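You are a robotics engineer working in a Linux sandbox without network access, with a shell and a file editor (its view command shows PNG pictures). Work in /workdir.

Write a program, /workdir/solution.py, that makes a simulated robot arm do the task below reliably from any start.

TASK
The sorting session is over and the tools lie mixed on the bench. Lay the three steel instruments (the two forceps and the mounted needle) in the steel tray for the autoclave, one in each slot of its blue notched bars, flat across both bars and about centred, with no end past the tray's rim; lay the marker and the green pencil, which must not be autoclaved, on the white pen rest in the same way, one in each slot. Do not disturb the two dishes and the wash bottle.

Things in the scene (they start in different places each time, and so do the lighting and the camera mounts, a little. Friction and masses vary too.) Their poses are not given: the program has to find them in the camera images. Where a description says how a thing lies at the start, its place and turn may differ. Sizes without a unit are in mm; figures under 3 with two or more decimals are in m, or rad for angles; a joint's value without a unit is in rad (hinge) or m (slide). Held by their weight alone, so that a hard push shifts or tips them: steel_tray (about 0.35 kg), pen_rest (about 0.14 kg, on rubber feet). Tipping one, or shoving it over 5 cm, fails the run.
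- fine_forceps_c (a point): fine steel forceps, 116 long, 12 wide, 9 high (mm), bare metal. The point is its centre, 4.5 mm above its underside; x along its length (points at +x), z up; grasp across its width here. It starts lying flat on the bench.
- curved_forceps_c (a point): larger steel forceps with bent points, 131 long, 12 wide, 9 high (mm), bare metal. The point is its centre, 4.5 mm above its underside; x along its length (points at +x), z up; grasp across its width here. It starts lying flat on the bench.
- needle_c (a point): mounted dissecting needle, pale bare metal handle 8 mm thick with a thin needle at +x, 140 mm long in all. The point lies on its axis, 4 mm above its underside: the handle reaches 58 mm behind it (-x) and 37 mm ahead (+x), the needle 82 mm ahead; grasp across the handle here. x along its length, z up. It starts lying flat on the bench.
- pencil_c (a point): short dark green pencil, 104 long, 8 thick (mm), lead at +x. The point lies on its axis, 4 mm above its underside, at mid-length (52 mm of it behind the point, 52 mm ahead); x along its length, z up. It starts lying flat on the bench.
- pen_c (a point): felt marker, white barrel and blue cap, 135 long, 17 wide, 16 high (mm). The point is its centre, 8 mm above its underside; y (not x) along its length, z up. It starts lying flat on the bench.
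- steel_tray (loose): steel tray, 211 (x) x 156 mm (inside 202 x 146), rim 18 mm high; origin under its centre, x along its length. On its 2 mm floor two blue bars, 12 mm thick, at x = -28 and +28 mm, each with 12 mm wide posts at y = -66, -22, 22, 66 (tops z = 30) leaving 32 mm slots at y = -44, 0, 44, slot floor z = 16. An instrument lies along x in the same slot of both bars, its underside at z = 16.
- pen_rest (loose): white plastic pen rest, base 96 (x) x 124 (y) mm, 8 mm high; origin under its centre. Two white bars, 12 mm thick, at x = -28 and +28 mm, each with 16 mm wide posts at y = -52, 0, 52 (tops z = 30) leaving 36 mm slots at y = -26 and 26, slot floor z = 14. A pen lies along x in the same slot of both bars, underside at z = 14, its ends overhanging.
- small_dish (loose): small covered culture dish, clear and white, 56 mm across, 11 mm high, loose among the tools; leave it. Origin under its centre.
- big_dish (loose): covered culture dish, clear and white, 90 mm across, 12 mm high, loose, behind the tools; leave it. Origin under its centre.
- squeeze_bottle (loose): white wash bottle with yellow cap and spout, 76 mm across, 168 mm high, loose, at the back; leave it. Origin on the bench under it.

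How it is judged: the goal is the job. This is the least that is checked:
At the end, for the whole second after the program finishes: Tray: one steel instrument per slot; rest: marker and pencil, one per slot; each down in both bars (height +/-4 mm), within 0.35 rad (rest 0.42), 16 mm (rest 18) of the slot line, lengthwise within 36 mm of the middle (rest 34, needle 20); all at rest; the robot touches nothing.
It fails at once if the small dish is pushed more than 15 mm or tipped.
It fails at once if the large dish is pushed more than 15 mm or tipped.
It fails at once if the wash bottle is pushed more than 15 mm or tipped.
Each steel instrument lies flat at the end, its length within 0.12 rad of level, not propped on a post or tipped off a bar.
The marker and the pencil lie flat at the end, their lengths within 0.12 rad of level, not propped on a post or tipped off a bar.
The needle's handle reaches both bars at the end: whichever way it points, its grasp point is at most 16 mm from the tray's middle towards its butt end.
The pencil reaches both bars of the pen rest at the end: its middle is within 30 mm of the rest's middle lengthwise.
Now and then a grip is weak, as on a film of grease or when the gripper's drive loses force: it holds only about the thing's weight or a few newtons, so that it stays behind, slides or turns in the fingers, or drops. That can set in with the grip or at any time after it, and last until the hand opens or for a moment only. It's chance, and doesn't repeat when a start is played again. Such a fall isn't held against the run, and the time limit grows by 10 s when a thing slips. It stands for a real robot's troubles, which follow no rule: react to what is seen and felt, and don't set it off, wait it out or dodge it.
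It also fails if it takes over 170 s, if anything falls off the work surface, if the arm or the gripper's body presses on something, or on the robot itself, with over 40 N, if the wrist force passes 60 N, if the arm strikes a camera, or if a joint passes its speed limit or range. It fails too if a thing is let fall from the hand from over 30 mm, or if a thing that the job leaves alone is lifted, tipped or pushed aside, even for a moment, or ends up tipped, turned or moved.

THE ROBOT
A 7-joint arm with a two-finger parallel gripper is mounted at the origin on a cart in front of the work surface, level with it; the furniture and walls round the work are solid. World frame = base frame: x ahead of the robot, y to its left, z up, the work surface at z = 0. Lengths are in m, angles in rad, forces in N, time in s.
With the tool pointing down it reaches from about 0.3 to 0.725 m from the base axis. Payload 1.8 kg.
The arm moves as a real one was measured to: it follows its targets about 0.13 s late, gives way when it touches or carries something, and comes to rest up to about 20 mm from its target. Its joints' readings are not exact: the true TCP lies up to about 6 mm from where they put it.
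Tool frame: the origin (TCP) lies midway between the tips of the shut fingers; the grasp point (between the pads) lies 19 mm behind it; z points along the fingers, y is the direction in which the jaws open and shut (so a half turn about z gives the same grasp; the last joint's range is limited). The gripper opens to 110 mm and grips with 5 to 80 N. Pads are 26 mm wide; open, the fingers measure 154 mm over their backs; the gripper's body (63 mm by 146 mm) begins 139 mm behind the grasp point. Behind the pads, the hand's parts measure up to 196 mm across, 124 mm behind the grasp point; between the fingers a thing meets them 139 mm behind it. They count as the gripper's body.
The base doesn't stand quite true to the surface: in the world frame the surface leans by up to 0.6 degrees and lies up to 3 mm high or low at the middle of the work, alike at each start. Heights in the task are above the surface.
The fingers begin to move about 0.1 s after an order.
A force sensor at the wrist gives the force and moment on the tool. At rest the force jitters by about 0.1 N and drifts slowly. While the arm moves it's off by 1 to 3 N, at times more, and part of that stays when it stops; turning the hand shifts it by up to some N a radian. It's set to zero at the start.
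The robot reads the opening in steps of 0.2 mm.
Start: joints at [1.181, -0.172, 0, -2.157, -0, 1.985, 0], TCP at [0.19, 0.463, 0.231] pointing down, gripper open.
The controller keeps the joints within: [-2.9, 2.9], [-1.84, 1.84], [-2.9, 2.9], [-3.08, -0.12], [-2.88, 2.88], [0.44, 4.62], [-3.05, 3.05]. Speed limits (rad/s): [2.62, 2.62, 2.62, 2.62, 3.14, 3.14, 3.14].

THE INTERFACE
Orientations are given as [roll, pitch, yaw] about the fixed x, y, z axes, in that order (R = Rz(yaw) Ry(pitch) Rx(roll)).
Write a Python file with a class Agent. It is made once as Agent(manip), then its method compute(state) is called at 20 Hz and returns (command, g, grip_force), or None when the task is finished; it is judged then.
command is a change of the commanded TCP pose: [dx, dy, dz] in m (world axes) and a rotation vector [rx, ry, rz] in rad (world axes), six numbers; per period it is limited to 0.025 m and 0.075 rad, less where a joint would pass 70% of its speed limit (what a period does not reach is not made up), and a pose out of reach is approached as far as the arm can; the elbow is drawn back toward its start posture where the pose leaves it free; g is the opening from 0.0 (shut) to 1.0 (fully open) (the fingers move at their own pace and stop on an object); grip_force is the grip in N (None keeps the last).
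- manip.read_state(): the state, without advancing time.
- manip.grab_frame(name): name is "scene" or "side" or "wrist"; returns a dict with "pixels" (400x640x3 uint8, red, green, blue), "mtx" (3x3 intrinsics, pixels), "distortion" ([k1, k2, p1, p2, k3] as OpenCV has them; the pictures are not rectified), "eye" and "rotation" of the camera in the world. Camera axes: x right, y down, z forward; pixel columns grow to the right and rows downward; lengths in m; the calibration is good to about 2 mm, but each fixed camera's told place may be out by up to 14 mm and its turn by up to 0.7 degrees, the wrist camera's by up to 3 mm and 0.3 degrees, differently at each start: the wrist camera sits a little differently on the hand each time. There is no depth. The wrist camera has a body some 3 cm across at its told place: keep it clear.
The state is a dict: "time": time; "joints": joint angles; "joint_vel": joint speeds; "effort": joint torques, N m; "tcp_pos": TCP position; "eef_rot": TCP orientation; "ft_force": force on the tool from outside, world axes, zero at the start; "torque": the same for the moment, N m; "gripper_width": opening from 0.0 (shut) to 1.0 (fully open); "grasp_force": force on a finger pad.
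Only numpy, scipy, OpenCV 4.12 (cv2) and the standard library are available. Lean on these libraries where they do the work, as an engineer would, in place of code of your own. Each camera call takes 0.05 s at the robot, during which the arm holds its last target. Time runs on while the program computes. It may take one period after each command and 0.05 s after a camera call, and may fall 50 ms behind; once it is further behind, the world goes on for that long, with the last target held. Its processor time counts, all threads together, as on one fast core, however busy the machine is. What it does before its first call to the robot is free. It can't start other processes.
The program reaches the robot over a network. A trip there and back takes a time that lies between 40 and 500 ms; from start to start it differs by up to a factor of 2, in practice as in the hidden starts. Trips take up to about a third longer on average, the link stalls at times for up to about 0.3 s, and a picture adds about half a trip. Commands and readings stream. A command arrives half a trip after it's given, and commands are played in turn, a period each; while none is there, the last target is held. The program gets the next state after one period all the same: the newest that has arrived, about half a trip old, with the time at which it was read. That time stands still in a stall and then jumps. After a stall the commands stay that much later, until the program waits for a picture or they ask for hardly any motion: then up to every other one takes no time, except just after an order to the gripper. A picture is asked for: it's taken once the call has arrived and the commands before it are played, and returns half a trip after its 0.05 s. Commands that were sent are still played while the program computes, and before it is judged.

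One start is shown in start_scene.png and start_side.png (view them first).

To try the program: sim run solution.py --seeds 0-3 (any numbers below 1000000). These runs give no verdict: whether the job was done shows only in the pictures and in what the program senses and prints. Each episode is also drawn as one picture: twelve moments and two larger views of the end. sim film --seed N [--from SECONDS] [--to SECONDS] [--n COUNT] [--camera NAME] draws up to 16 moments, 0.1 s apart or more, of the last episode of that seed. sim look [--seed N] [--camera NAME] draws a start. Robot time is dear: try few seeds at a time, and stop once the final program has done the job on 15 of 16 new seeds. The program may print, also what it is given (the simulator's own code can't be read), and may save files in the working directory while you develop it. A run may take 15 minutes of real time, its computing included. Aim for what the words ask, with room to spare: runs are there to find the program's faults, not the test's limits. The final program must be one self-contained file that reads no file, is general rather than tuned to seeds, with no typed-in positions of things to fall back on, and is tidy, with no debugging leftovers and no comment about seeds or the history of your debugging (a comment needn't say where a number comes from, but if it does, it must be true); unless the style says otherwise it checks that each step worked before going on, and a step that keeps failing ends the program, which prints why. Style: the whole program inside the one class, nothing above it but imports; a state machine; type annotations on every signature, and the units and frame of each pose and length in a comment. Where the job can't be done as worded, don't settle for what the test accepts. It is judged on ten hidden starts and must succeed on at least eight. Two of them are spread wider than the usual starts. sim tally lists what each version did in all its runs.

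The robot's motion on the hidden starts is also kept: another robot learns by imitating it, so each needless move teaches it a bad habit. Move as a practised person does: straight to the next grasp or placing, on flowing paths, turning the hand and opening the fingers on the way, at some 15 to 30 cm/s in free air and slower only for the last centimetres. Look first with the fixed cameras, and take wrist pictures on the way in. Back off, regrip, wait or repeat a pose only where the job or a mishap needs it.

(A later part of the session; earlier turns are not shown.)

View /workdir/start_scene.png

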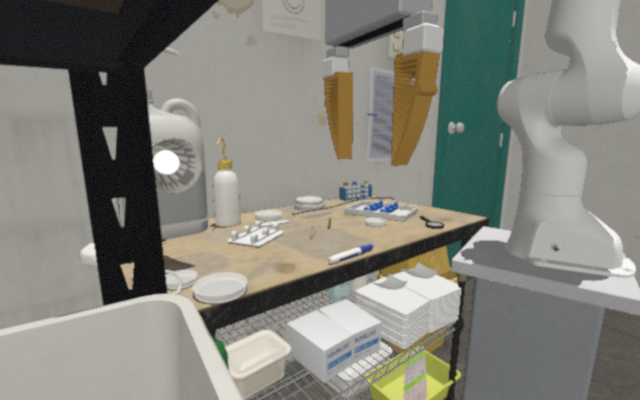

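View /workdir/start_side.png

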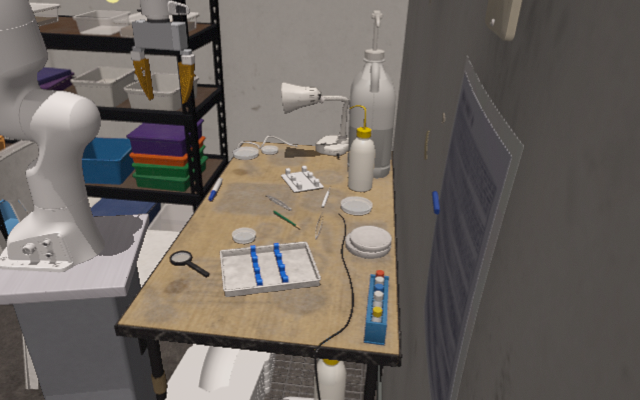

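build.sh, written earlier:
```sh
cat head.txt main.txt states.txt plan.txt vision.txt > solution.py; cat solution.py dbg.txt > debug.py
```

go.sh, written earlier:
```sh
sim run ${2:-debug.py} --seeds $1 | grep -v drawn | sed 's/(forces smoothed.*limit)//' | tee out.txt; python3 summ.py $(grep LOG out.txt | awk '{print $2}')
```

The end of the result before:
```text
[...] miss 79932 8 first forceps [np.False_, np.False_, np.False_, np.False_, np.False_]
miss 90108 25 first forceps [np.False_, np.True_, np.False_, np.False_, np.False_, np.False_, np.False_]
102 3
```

```bash
cd /workdir && ls && cat build.sh go.sh && cat vision.txt
```

```bash
cd /workdir && cat head.txt main.txt
```

```bash
cd /workdir && cat states.txt
```

```bash
cd /workdir && cat plan.txt; cat tr.py; sim tally | tail -40
```

```text
39941.png
64457.png
79980.png
an1.py
an2.py
an3.py
an4.py
an5.py
an6.py
build.sh
ck.py
data
dbg.txt
debug.py
dk.py
drop.py
drop.txt
ed.py
f3.py
fit.py
fit2.py
go.sh
head.txt
kin.py
m.png
m2.png
m3.png
main.txt
model.npy
model_0.03.npy
model_0.1.npy
model_0.3.npy
msim.py
out.txt
ov.py
pics
plan.txt
plot.py
probe.py
probe2.py
rec.py
rp.py
show.py
solution.py
start_scene.png
start_side.png
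states.txt
summ.py
tr.out
tr.py
tv.py
vision.txt
cat head.txt main.txt states.txt plan.txt vision.txt > solution.py; cat solution.py dbg.txt > debug.py
cat debug.py drop.txt > drop.py
sim run ${2:-debug.py} --seeds $1 | grep -v drawn | sed 's/(forces smoothed.*limit)//' | tee out.txt; python3 summ.py $(grep LOG out.txt | awk '{print $2}')
    # ------------------------------------------------------------------ shapes

    @staticmethod
    def _box(x0: float, x1: float, y0: float, y1: float, z0: float, z1: float) -> np.ndarray:
        """Corners (m, thing's frame) of a box whose bounds are given in mm."""
        return np.array(list(itertools.product((x0, x1), (y0, y1), (z0, z1)))) / 1000

    @staticmethod
    def _rod(x0: float, x1: float, r0: float, r1: float, z: float) -> np.ndarray:
        """Corners (m, thing's frame) of a rod along x; its ends, radii and axis height in mm."""
        turns = np.linspace(0, 2 * np.pi, 12, endpoint=False)
        return np.array([(x, r * np.cos(a), z + r * np.sin(a))
                         for x, r in ((x0, r0), (x1, r1)) for a in turns]) / 1000

    @staticmethod
    def _drum(radius: float, height: float) -> np.ndarray:
        """Corners (m, thing's frame) of an upright cylinder whose size is given in mm."""
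        turns = np.linspace(0, 2 * np.pi, 24, endpoint=False)
        return np.array([(radius * np.cos(a), radius * np.sin(a), z)
                         for z in (0, height) for a in turns]) / 1000

    def _forceps(self, length: float) -> list:
        """Parts of forceps of the given length (mm): a butt and two bowed blades."""
        # Stations along a blade: share of the half length, half gap (mm), half height (mm).
        stations = [(-0.82, 1.6, 3.0), (-0.55, 3.8, 3.6), (-0.28, 5.2, 4.3), (0.0, 5.7, 4.5),
                    (0.28, 5.3, 4.0), (0.55, 3.9, 2.6), (0.8, 2.0, 1.4), (1.0, 0.4, 0.6)]
        half = length / 2
        parts = [self._box(-half, -0.82 * half, -1.8, 1.8, 1.5, 7.5)]
        for side, pair in itertools.product((-1, 1), zip(stations, stations[1:])):
            parts.append(np.vstack([self._box(s * half, s * half, side * y - 0.5, side * y + 0.5,
                                              4.5 - h, 4.5 + h) for s, y, h in pair]))
        return [(part, self.PALE) for part in parts]

    @staticmethod
    def _rolled(parts: list) -> list:
        """The parts after a quarter turn about their length."""
        corners = np.vstack([part for part, _ in parts])  # m, thing's frame
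        shift = [0, corners[:, 2].max() / 2, corners[:, 1].min()]
        return [(part[:, [0, 2, 1]] - shift, paint) for part, paint in parts]

    def _bars(self, posts: Sequence[float], width: float, floor: float, paint: tuple) -> list:
        """Parts of a holder's two bars; posts' y, post width and slot floor height in mm."""
        end = posts[-1] + width / 2
        parts = [self._box(x - 6, x + 6, -end, end, 2, floor) for x in (-28, 28)]
        parts += [self._box(x - 6, x + 6, y - width / 2, y + width / 2, floor, 30)
                  for x in (-28, 28) for y in posts]
        return [(part, paint) for part in parts]

    def _catalogue(self) -> dict[str, SimpleNamespace]:
        """Everything that is looked for, as painted convex parts in its own frame."""
        pale, blue, green = self.PALE, self.BLUE, self.GREEN
        shell = [self._box(-105.5, 105.5, -78, 78, 0, 2)]
        for s in (-1, 1):
            shell += [self._box(s * 101, s * 105.5, -78, 78, 0, 18),
                      self._box(-105.5, 105.5, s * 73, s * 78, 0, 18)]
        forceps = [self._forceps(131), self._forceps(116)]
        # The marker's barrel has a blue label, of which more or less shows as it rolls.
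        markers = [[(self._rod(-67.5, 22, 7.5, 8, 8), pale),
                    (self._rod(-50, 10, 7.5, 8, 8), (255, label, 0)),
                    (self._rod(22, 67.5, 8.3, 6, 8), blue)] for label in (110, 0, 230)]
        variants = {"first forceps": forceps, "second forceps": forceps, "marker": markers}
        parts = {
            "first forceps": forceps[0],
            "second forceps": forceps[0],
            "needle": [(self._rod(-58, 15, 4, 4, 4), pale), (self._rod(15, 37, 4, 2.7, 4), pale),
                       (self._rod(37, 76, 0.7, 0.5, 4), pale)],
            "pencil": [(self._rod(-52, 10, 4, 4, 4), green), (self._rod(10, 52, 4, 3, 4), green)],
            "marker": markers[0],
            "tray": [(p, pale) for p in shell] + self._bars((-66, -22, 22, 66), 12, 16, blue),
            "rest": [(self._box(-48, 48, -62, 62, 0, 8), pale)]
                    + self._bars((-52, 0, 52), 16, 14, pale),
            "small dish": [(self._drum(28, 11), pale)],
            "big dish": [(self._drum(45, 12), pale)],
        }
        things = {}
        for name, shape in parts.items():
            corners = np.vstack([part for part, _ in shape])
            things[name] = SimpleNamespace(
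                name=name, parts=shape,
                variants=variants.get(name, [shape]),     # the looks that it may have
                half=np.abs(corners[:, :2]).max(axis=0),  # half length and half width, m
                width=np.ptp(corners[:, 1]),              # m
                height=corners[:, 2].max(),               # m
                pose=None,      # x, y (m) and yaw (rad) in the world, once seen
                base=0.0,       # height of its underside above the bench, m
                exact=False,    # whether the wrist camera gave the pose
                visited=False,  # whether a holder has been measured from just above it
                origin=None,    # world pose from which a tool was first taken
                on_side=None,   # the parts of forceps that lie on their side
                last_yaw=0.0,   # a tool's yaw (rad, world) when it was lost
                slot=None,      # index of the slot that a tool lies in
                side_tried=False, tries=0, searches=0)
        return things

    @staticmethod
    def _to_world(pose: np.ndarray, points: Any) -> np.ndarray:
        """Points (m; x, y and maybe z) from the frame at pose (x, y, yaw) into the world."""
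        c, s = np.cos(pose[2]), np.sin(pose[2])
        out = np.array(points, float)
        out[..., :2] = out[..., :2] @ np.array([[c, s], [-s, c]]) + pose[:2]
        return out

    @staticmethod
    def _to_local(pose: np.ndarray, points: Any) -> np.ndarray:
        """Points (m; x, y and maybe z) from the world into the frame at pose (x, y, yaw)."""
        c, s = np.cos(pose[2]), np.sin(pose[2])
        out = np.array(points, float)
        out[..., :2] = (out[..., :2] - pose[:2]) @ np.array([[c, -s], [s, c]])
        return out

    @staticmethod
    def _wrap(angle: float, period: float = 2 * np.pi) -> float:
        """The angle (rad) brought to within half a period of zero."""
        return (angle + period / 2) % period - period / 2

    # ------------------------------------------------------------------ vision

    @staticmethod
    def _view(frame: dict, close: bool) -> SimpleNamespace:
        """Turn a camera frame into colour-ratio maps, which shadows leave almost unchanged.

        close tells a wrist picture from one taken by a fixed camera.
        """
        mtx = np.array(frame["mtx"], float)
        pixels = cv2.undistort(frame["pixels"], mtx, np.array(frame["distortion"], float))
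        red, green, blue = cv2.split(cv2.log(pixels.astype(np.float32) + 4))
        cool = blue - red  # low on the wood and the fingers, near zero on steel and white
        valid = np.zeros(cool.shape, np.float32)
        valid[4:-4, 6:-6] = 1
        maps = cv2.merge([np.clip(cool / 0.3, -2.5, 0.0),
                          np.clip((blue - np.maximum(red, green) - 0.12) / 0.2, 0, 1),
                          np.clip((green - np.maximum(red + 0.08, blue)) / 0.15, 0, 1), valid])
        return SimpleNamespace(
            maps=maps, cool=cool, light=(red + green + blue) / 3, yellow=green - blue, mtx=mtx,
            close=close,
            eye=np.array(frame["eye"], float),  # m, world
            rot=Rotation.from_euler("xyz", frame["rotation"]).as_matrix())  # camera to world

    @staticmethod
    def _ray(view: SimpleNamespace, u: float, v: float) -> np.ndarray:
        """World direction of the pixel in column u and row v."""
        return view.rot @ np.linalg.solve(view.mtx, [u, v, 1.0])

    def _mount_error(self, view: SimpleNamespace, tcp: np.ndarray, hand: Rotation) -> np.ndarray:
        """Shift (m, tool frame) of the wrist camera that puts the open fingertips where seen."""
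        eye = hand.inv().apply(view.eye - tcp)  # m, tool frame
        shifts = []
        for side in (-1, 1):
            corner = np.array([self.PAD_HALF, side * self.STROKE / 2, 0.0])  # m, tool frame
            pixel = view.mtx @ view.rot.T @ (tcp + hand.apply(corner) - view.eye)
            u, v = (pixel[:2] / pixel[2] - 16).astype(int)
            window = view.cool[v:v + 32, u:u + 32]
            if np.percentile(window, 8) > self.FINGER_TINT - 0.1:  # washed out by glare
                continue
            rows, cols = np.nonzero(window < self.FINGER_TINT)
            k = np.argmin(side * cols + rows)
            ray = hand.inv().apply(self._ray(view, u + cols[k] - side, v + rows[k] - 1))
            shift = corner - (eye - ray * eye[2] / ray[2])
            if np.linalg.norm(shift) < 0.006:
                shifts.append(shift)
        return np.mean(shifts, axis=0) if shifts else np.zeros(3)

    def _mask_hand(self, view: SimpleNamespace) -> None:
        """Mark the fingers, and the tool between them, as not valid in a wrist picture."""
        gap = 500 * self.width  # half the opening, mm
        # A finger's cross-sections in the tool frame: z and thickness, mm.
        sections = ((0, 2), (-38, 25), (-75, 44), (-150, 46))
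        solids = [np.vstack([self._box(-14, 14, side * gap, side * (gap + thick), z, z)
                             for z, thick in sections]) for side in (-1, 1)]
        if self.holding:
            solids.append(self._box(-90, 90, -gap - 2, gap + 2, -2 * gap, 2))
        hidden = np.zeros(view.cool.shape, np.uint8)
        for solid in solids:
            pixels = (solid - self.eye_in_hand) @ self.rot_in_hand @ view.mtx.T
            dots = np.round(pixels[:, :2] / pixels[:, 2:]).astype(np.int32)
            cv2.fillConvexPoly(hidden, cv2.convexHull(dots), 1)
        hidden[view.cool < self.FINGER_TINT] = 1
        view.maps[cv2.dilate(hidden, np.ones((5, 5), np.uint8)) > 0, 3] = 0

    def _in_sight(self, view: SimpleNamespace, thing: SimpleNamespace) -> float:
        """The share of a thing's expected footprint that shows in the view."""
        half = np.ceil(thing.half / 0.005).astype(int)
        return self._top_view(view, view.maps, thing.pose, thing.base, half, 0.005)[..., 3].mean()

    def _top_view(self, view: SimpleNamespace, image: np.ndarray, pose: np.ndarray, z: float,
                  half: np.ndarray, cell: float) -> np.ndarray:
        """The image laid on the level plane z (m above the bench), in the frame at pose.

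        half is the result's half size in cells, cell a cell's edge in m.
        """
        c, s = cell * np.cos(pose[2]), cell * np.sin(pose[2])
        origin = self._to_world(pose, [*(-half * cell), self._bench_z(pose) + z])  # m, world
        warp = view.mtx @ view.rot.T @ np.column_stack([(c, s, 0), (-s, c, 0), origin - view.eye])
        return cv2.warpPerspective(image, warp, tuple(int(n) for n in 2 * half + 1),
                                   flags=cv2.INTER_LINEAR | cv2.WARP_INVERSE_MAP)

    def _render(self, parts: list, eye: np.ndarray, pose: np.ndarray, z: float,
                half: np.ndarray, cell: float) -> np.ndarray:
        """How parts at pose look from eye on the plane z (all m and rad, top view's frame)."""
        zoom = 3
        size = 2 * half + 1
        canvas = np.zeros((size[1] * zoom, size[0] * zoom, 3), np.uint8)
        points = self._to_world(pose, np.vstack([part for part, _ in parts]))
        flat = eye[:2] + (points[:, :2] - eye[:2]) * (eye[2] - z) / (eye[2] - points[:, 2:])
        dots = np.round(((flat / cell + half + 0.5) * zoom - 0.5) * 16).astype(np.int32)
        first = 0
        for part, paint in parts:
            cv2.fillConvexPoly(canvas, cv2.convexHull(dots[first:first + len(part)]), paint,
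                               cv2.LINE_8, 4)
            first += len(part)
        small = cv2.resize(canvas, None, fx=1 / zoom, fy=1 / zoom, interpolation=cv2.INTER_AREA)
        return small.astype(np.float32) / 255

    @staticmethod
    def _correlate(patch: np.ndarray, model: np.ndarray, support: np.ndarray,
                   least: float) -> np.ndarray:
        """Normalised correlation of a model with a patch whose last channel marks valid cells.

        Only the first channel has an unknown offset. Places where under the share least of the
        model's support is in sight score less, and so do faint ones such as stains.
        """
        def total(image: np.ndarray, kernel: np.ndarray) -> np.ndarray:
            return cv2.matchTemplate(image, kernel, cv2.TM_CCORR)

        valid = (patch[..., -1] > 0.99).astype(np.float32)
        seen = [channel * valid for channel in cv2.split(patch)[:-1]]
        want = [channel * support for channel in cv2.split(model)]
        count = np.maximum(total(valid, support), 1)
        sum_seen, sum_want = total(seen[0], support), total(valid, want[0])
        both = sum(total(a, b) for a, b in zip(seen, want) if b.any()) - sum_seen * sum_want / count
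        var_seen = total(sum(a * a for a in seen), support) - sum_seen ** 2 / count
        var_want = total(valid, sum(b * b for b in want)) - sum_want ** 2 / count
        var_want = np.maximum(var_want, 0.002 * count)
        score = both / np.sqrt(np.maximum(var_seen, 0.2 * var_want) * var_want)
        return score * np.minimum(1, count / (least * support.sum()))

    def _match(self, view: SimpleNamespace, thing: SimpleNamespace, guess: np.ndarray,
               reach: Any, turns: np.ndarray, cell: float,
               parts: Optional[list] = None) -> tuple[float, np.ndarray]:
        """Score and world pose of the best fit within reach (m; along, across) of guess.

        turns are the evenly spaced changes of yaw (rad) to try, cell is the resolution (m).
        """
        slim = thing.name in self.HOME
        rim = max(2, round((0.006 if slim else 0.012) / cell))  # cells of background compared
        z = thing.height / 2 if slim else 0.008  # m above its underside
        # The camera's place and the model's half size: m, in the frame at guess.
< truncated lines 303-434 >
....ROD_FIT if rod else self.GOOD_FIT + 0.1 * view.close
            if score > least and tool.pose is None and not self._taken(pose):
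                tool.pose, tool.parts = pose, parts
                found.append(tool)
        return found

    def _taken(self, pose: np.ndarray, asking: Optional[SimpleNamespace] = None) -> bool:
        """Whether a tool other than the one asking is known to lie at the world pose."""
        return any(tool is not asking and tool.pose is not None and self._coincide(pose, tool.pose)
                   for tool in self.tools)

    def _refit(self, view: SimpleNamespace, thing: SimpleNamespace) -> bool:
        """Measure a thing anew in a wrist picture; False if it isn't about where expected."""
        slim = thing.name in self.HOME
        turns = np.linspace(-1, 1, 3) if slim or thing.name in self.SLOTS else np.zeros(1)
        pose, parts = thing.pose, thing.parts
        if not thing.exact:
            _, pose = self._match(view, thing, pose, 0.036, 0.09 * turns, 0.002 if slim else 0.003)
            if slim:
                _, pose, parts = self._fit_streak(view, thing, pose)
        score, pose = self._match(view, thing, pose, 0.009, 0.035 * turns,
                                  0.0012 if slim else 0.002, parts)
        if score < self.FAIR_FIT or (slim and self._taken(pose, thing)) \
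                or self._too_dark(view, thing, pose):
            return False
        if thing.name == "needle":
            pose = self._point_forward(view, pose)
        if self.side_shift is None:  # the side camera's error is much the same for all it saw
            bulk = [-0.0105 if thing.name == "needle" else 0.0, 0.0]  # m, thing's frame
            self._register(self._to_world(pose, bulk) - self._to_world(thing.pose, bulk))
        thing.pose, thing.parts, thing.exact = pose, parts, True
        return True

    def _register(self, shift: np.ndarray) -> None:
        """Move all that the side camera has seen by its error, shift (m, world x, y)."""
        self.side_shift = np.r_[shift, 0.0]
        if self.bottle is not None:
            self.bottle = self.bottle + shift
        for thing in self.things.values():
            if thing.pose is not None:
                thing.pose = thing.pose + self.side_shift

    def _point_forward(self, view: SimpleNamespace, pose: np.ndarray) -> np.ndarray:
        """The needle's world pose, turned end for end if the thin point is behind the handle."""
        both = (pose, np.r_[self._to_world(pose, [-0.021, 0]), pose[2] + np.pi])
        shine = []
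        for way in both:
            point = np.r_[self._to_world(way, [0.054, 0]), way[2]]  # world pose
            maps = self._top_view(view, view.maps, point, 0.004, np.array([26, 10]), 0.0005)
            valid = maps[..., 3].min(axis=0) > 0.99
            line = maps[6:15, :, 0].max(axis=0) - maps[[0, 2, -3, -1], :, 0].max(axis=0)
            shine.append(np.median(line[valid]) if valid.mean() > 0.25 else 0.12)
        return both[int(np.argmax(shine))]

    def _measure(self, view: SimpleNamespace, thing: SimpleNamespace) -> bool:
        """Refit a thing, looking farther round if it has moved; False if it isn't found."""
        if thing.exact and self._refit(view, thing):
            return True
        thing.exact = False
        return self._refit(view, thing)

    def _slot_is_bare(self, view: SimpleNamespace, tool: SimpleNamespace) -> bool:
        """Whether a wrist picture shows plainly that a tool is not in its slot."""
        holder = self.things[self.HOME[tool.name]]
        line = self.SLOTS[holder.name][tool.slot]  # m, holder's frame
        marks, z = (-0.028, 0.028), tool.base  # m: x in the holder's frame; above the bench
        if tool.name == "marker":
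            marks = (0.04 * np.sign(np.cos(tool.pose[2] - holder.pose[2])),)
        for x in marks:
            pose = np.r_[self._to_world(holder.pose, [x, line]), holder.pose[2]]  # world pose
            maps, cool = (self._top_view(view, image, pose, z, np.array([6, 30]), 0.0005)
                          for image in (view.maps, view.cool))
            if maps[..., 3].mean() < 0.95:
                continue
            if tool.name in self.STEEL:  # steel shows as a gap in the blue bar
                self.RAT.append(round(float(np.median(cool.min(axis=0) / cool.max(axis=0))),2))
                if np.median(cool.min(axis=0) - 0.5 * cool.max(axis=0)) > 0:
                    return True
            elif maps[..., 2 if tool.name == "pencil" else 1].mean() < 0.04:
                return True
        return False

    def _trace(self, view: SimpleNamespace, tool: SimpleNamespace,
               holder: SimpleNamespace) -> None:
        """Find a tool lying anyhow in a holder, by its outline and colours."""
        cell = 0.0015  # m
        base = self.SLOT_FLOOR[holder.name]  # m above the bench
        z = base + tool.height / 2           # m above the bench
        half = np.full(2, int((holder.half.max() + 0.1) / cell))
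        # The camera's place, and the parts whose edges are not the tool's: m, holder's frame.
        eye = self._to_local(holder.pose, view.eye) - [0, 0, self._bench_z(holder.pose)]
        known = [(part, self.PALE) for part, paint in holder.parts
                 if paint == self.PALE and part[:, 2].max() > 0.01]
        for other in self.tools:
            if other.pose is not None:
                known.append((self._to_local(holder.pose, self._to_world(other.pose, np.vstack(
                    [part for part, _ in other.parts]))) + [0, 0, other.base], self.PALE))
        known = self._render(known, eye, np.zeros(3), z, half, cell)[..., 0]
        maps = self._top_view(view, view.maps, holder.pose, z, half, cell)
        free = cv2.erode(((known == 0) & (maps[..., 3] > 0.99)).astype(np.float32), np.ones((3, 3)))
        light = self._top_view(view, view.light, holder.pose, z, 2 * half, cell / 2)
        dx, dy = (cv2.Sobel(light, cv2.CV_32F, *order, scale=1 / 8) for order in ((1, 0), (0, 1)))
        # Edge directions as doubled angles, faint edges counting almost as much as strong ones.
        grain = [free * cv2.pyrDown(part / (dx * dx + dy * dy + 0.015 ** 2))
                 for part in (dy * dy - dx * dx, -2 * dx * dy)]
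        # A gap in a blue bar speaks for the tool; unbroken blue and bare wood speak against it.
        cool = cv2.erode(view.cool, np.ones((3, 3)))
        cool = self._top_view(view, cool, holder.pose, z, half, cell)
        bars = self._render(holder.parts, eye, np.zeros(3), z, half, cell)[..., 1]
        inner = cv2.erode(bars, np.ones((3, 3))) > 0.99
        covered = inner & (cool < 0.7 * np.percentile(cool[inner], 80)) if inner.any() else inner
        covered = cv2.morphologyEx(covered * free, cv2.MORPH_CLOSE, np.ones((9, 1)))
        wood = cv2.dilate(maps[..., 0], np.ones((5, 5))) < np.median(maps[known > 0, 0]) - 0.4
        colour = free * (2 * covered - inner - wood).astype(np.float32)
        paint = tool.parts[-1][1]
        own = maps[..., 2] if paint == self.GREEN else maps[..., 1] * (cv2.dilate(bars, None) == 0)
        seen = cv2.merge([*grain, colour, own])

        size = np.full(2, int(tool.half[0] / cell) + 3)
        turns = np.linspace(0, 2 * np.pi, 120, endpoint=False)
        if tool.name == "needle":  # its point hardly shows on steel, but a fall seldom reverses it
            turns = turns[np.cos(holder.pose[2] + turns - tool.last_yaw) > 0]
        best, pose = 0.0, None
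        for turn in turns:
            model = self._outline(tool.variants[0], turn, size, cell)
            _, score, _, corner = cv2.minMaxLoc(cv2.matchTemplate(seen, model, cv2.TM_CCORR))
            window = own[corner[1]:corner[1] + len(model), corner[0]:corner[0] + len(model)]
            if score > best and (paint == self.PALE or (window * model[..., 3]).sum() > 0.15):
                xy = self._to_world(holder.pose, (corner + size - half) * cell)  # m, world
                best, pose = score, np.r_[xy, holder.pose[2] + turn]
        if best > self.TRACE_FIT and self._lies_on(holder, pose):
            tool.pose, tool.base, tool.exact = pose, base, True

    def _outline(self, parts: list, turn: float, half: np.ndarray, cell: float) -> np.ndarray:
        """The kernel of _trace for a tool at the yaw turn (rad); half in cells, cell in m."""
        def footprint(corners: np.ndarray) -> np.ndarray:
            dots = 16 * self._to_world(np.r_[half, turn], corners[:, :2] / cell)
            return cv2.fillConvexPoly(np.zeros(2 * half + 1), cv2.convexHull(dots.astype(np.int32)),
                                      1, shift=4)

        solid = footprint(np.vstack([part for part, _ in parts
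                                     if np.ptp(part[:, 1:], axis=0).max() > 0.002]))
        rim = solid - cv2.erode(solid, cv2.getStructuringElement(cv2.MORPH_CROSS, (3, 3)))
        rim, solid = rim / rim.sum(), solid / solid.sum()
        painted = solid * (parts[-1][1] == self.GREEN)
        if parts[-1][1] == self.BLUE:
            label, cap = (footprint(part) for part, _ in parts[-2:])
            painted = (cap + 0.6 * label) / cap.sum()
        return np.dstack([rim * np.cos(2 * turn), rim * np.sin(2 * turn), solid,
                          0.5 * painted]).astype(np.float32)

    def _study(self, view: SimpleNamespace) -> Generator[None, None, None]:
        """Use a wrist picture, a little in each period, for things not yet well located."""
        for thing in self.things.values():
            rough = thing is not self.tool and thing.pose is not None and not thing.exact
            if rough and self._in_sight(view, thing) > 0.9:
                yield
                if not self._refit(view, thing) and thing.name in self.HOME:
                    thing.pose = None
        missing = [t for t in self.tools if t.pose is None and t is not self.tool]
        if missing:
            yield
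            for streak in self._streaks(view, self._gaze(view), (0.22, 0.22), 5):
                yield
                for tool in self._identify(view, missing, [streak]):
                    yield
                    if self._in_sight(view, tool) > 0.9 and not self._refit(view, tool):
                        tool.pose = None

    @staticmethod
    def _gaze(view: SimpleNamespace) -> np.ndarray:
        """Where (m, world) the camera's axis meets the bench."""
        return view.eye - view.rot[:, 2] * view.eye[2] / view.rot[2, 2]

    def _coincide(self, pose: np.ndarray, other: np.ndarray) -> bool:
        """Whether two world poses lie on one and the same slim thing."""
        along, across = np.abs(self._to_local(other, pose[:2]))
        return along < 0.06 and across < 0.012 and abs(self._wrap(pose[2] - other[2], np.pi)) < 0.3

    def _find_bench(self, view: SimpleNamespace) -> np.ndarray:
        """Outline (m, world) of the wooden top in front of the robot."""
        cell, half = 0.005, np.array([90, 140])  # m; cells
        frame = np.array([half[0] * cell, 0.0, 0.0])  # world pose of the top view
        cool = self._top_view(view, view.cool, frame, 0.0, half, cell)
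        wood = (cool < np.percentile(cool, 10) + 0.15).astype(np.uint8)
        wood = cv2.morphologyEx(wood, cv2.MORPH_OPEN, np.ones((3, 3), np.uint8))
        wood = cv2.morphologyEx(wood, cv2.MORPH_CLOSE, np.ones((5, 5), np.uint8))
        contours, _ = cv2.findContours(wood, cv2.RETR_EXTERNAL, cv2.CHAIN_APPROX_SIMPLE)
        hull = cv2.convexHull(max(contours, key=cv2.contourArea))[:, 0]
        return (hull - half) * cell + frame[:2]

    def _find_bottle(self, view: SimpleNamespace) -> Optional[np.ndarray]:
        """Place (m, world x, y) of the wash bottle, from its yellow cap."""
        yellow = ((view.yellow > 0.55) & (view.cool + view.yellow > -0.28)).astype(np.uint8)
        yellow = cv2.morphologyEx(yellow, cv2.MORPH_OPEN, np.ones((5, 5), np.uint8))
        _, _, stats, centres = cv2.connectedComponentsWithStats(yellow)
        for k in 1 + np.argsort(-stats[1:, cv2.CC_STAT_AREA]):
            ray = self._ray(view, *centres[k])
            xy = (view.eye + ray * (self.CAP_HEIGHT - view.eye[2]) / ray[2])[:2]  # m, world
            col, row = centres[k].astype(int)
            body = view.cool[row + 12:row + 40, col]
            at_back = xy[0] > self.outline[:, 0].mean() and self._inside_bench(xy) > -0.03
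            if at_back and len(body) and np.abs(body).max() < 0.4:
                return xy
        return None

    def _inside_bench(self, xy: np.ndarray) -> float:
        """How far (m) the world point xy lies inside the bench's edge; negative outside."""
        return cv2.pointPolygonTest(self.outline.astype(np.float32), xy.tolist(), True)

    def _read_bench(self, view: SimpleNamespace) -> None:
        """Find the bench and everything on it in a picture from the side camera."""
        self.outline = self._find_bench(view)
        self.bottle = self._find_bottle(view)
        for thing in self.things.values():
            if thing.name not in self.HOME:
                self._find_large(view, thing)
        self._find_tools(view, self.tools)

    def _bench_box(self) -> tuple[np.ndarray, np.ndarray]:
        """World pose of the bench's middle, and its half size (m; world x, y)."""
        low, high = self.outline.min(axis=0), self.outline.max(axis=0)
        return np.r_[(low + high) / 2, 0.0], (high - low) / 2

    def _find_large(self, view: SimpleNamespace, thing: SimpleNamespace) -> None:
        """Look all over the bench for a holder or a dish."""
        turned = thing.name in self.SLOTS
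        turns = np.linspace(-1.48, 1.48, 17) if turned else np.zeros(1)
        _, pose = self._match(view, thing, *self._bench_box(), turns, 0.007 if turned else 0.004)
        turns = np.linspace(-0.1, 0.1, 5) if turned else np.zeros(1)
        score, pose = self._match(view, thing, pose, 0.015, turns, 0.003)
        if score > 0.6:
            thing.pose = pose

    def _find_tools(self, view: SimpleNamespace, tools: list) -> None:
        """Look all over the open bench for these tools."""
        streaks = [streak for streak in self._streaks(view, *self._bench_box(), 8) if not any(
            holder.pose is not None and self._over(holder, streak, 0.015)
            for holder in self.holders)]
        self._identify(view, tools, streaks)

    def _lies_on(self, holder: SimpleNamespace, pose: np.ndarray) -> bool:
        """Whether a tool at the world pose lies at least partly on the holder."""
        points = self._to_world(pose, [(-0.045, 0), (0, 0), (0.045, 0)])  # m, world
        return any(self._over(holder, point, -0.005) for point in points)

    def _over(self, thing: SimpleNamespace, point: np.ndarray, margin: float) -> bool:
        """Whether the world point (m) is within margin (m) of a thing's bounding rectangle."""
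        return bool((np.abs(self._to_local(thing.pose, point[:2])) < thing.half + margin).all())
```

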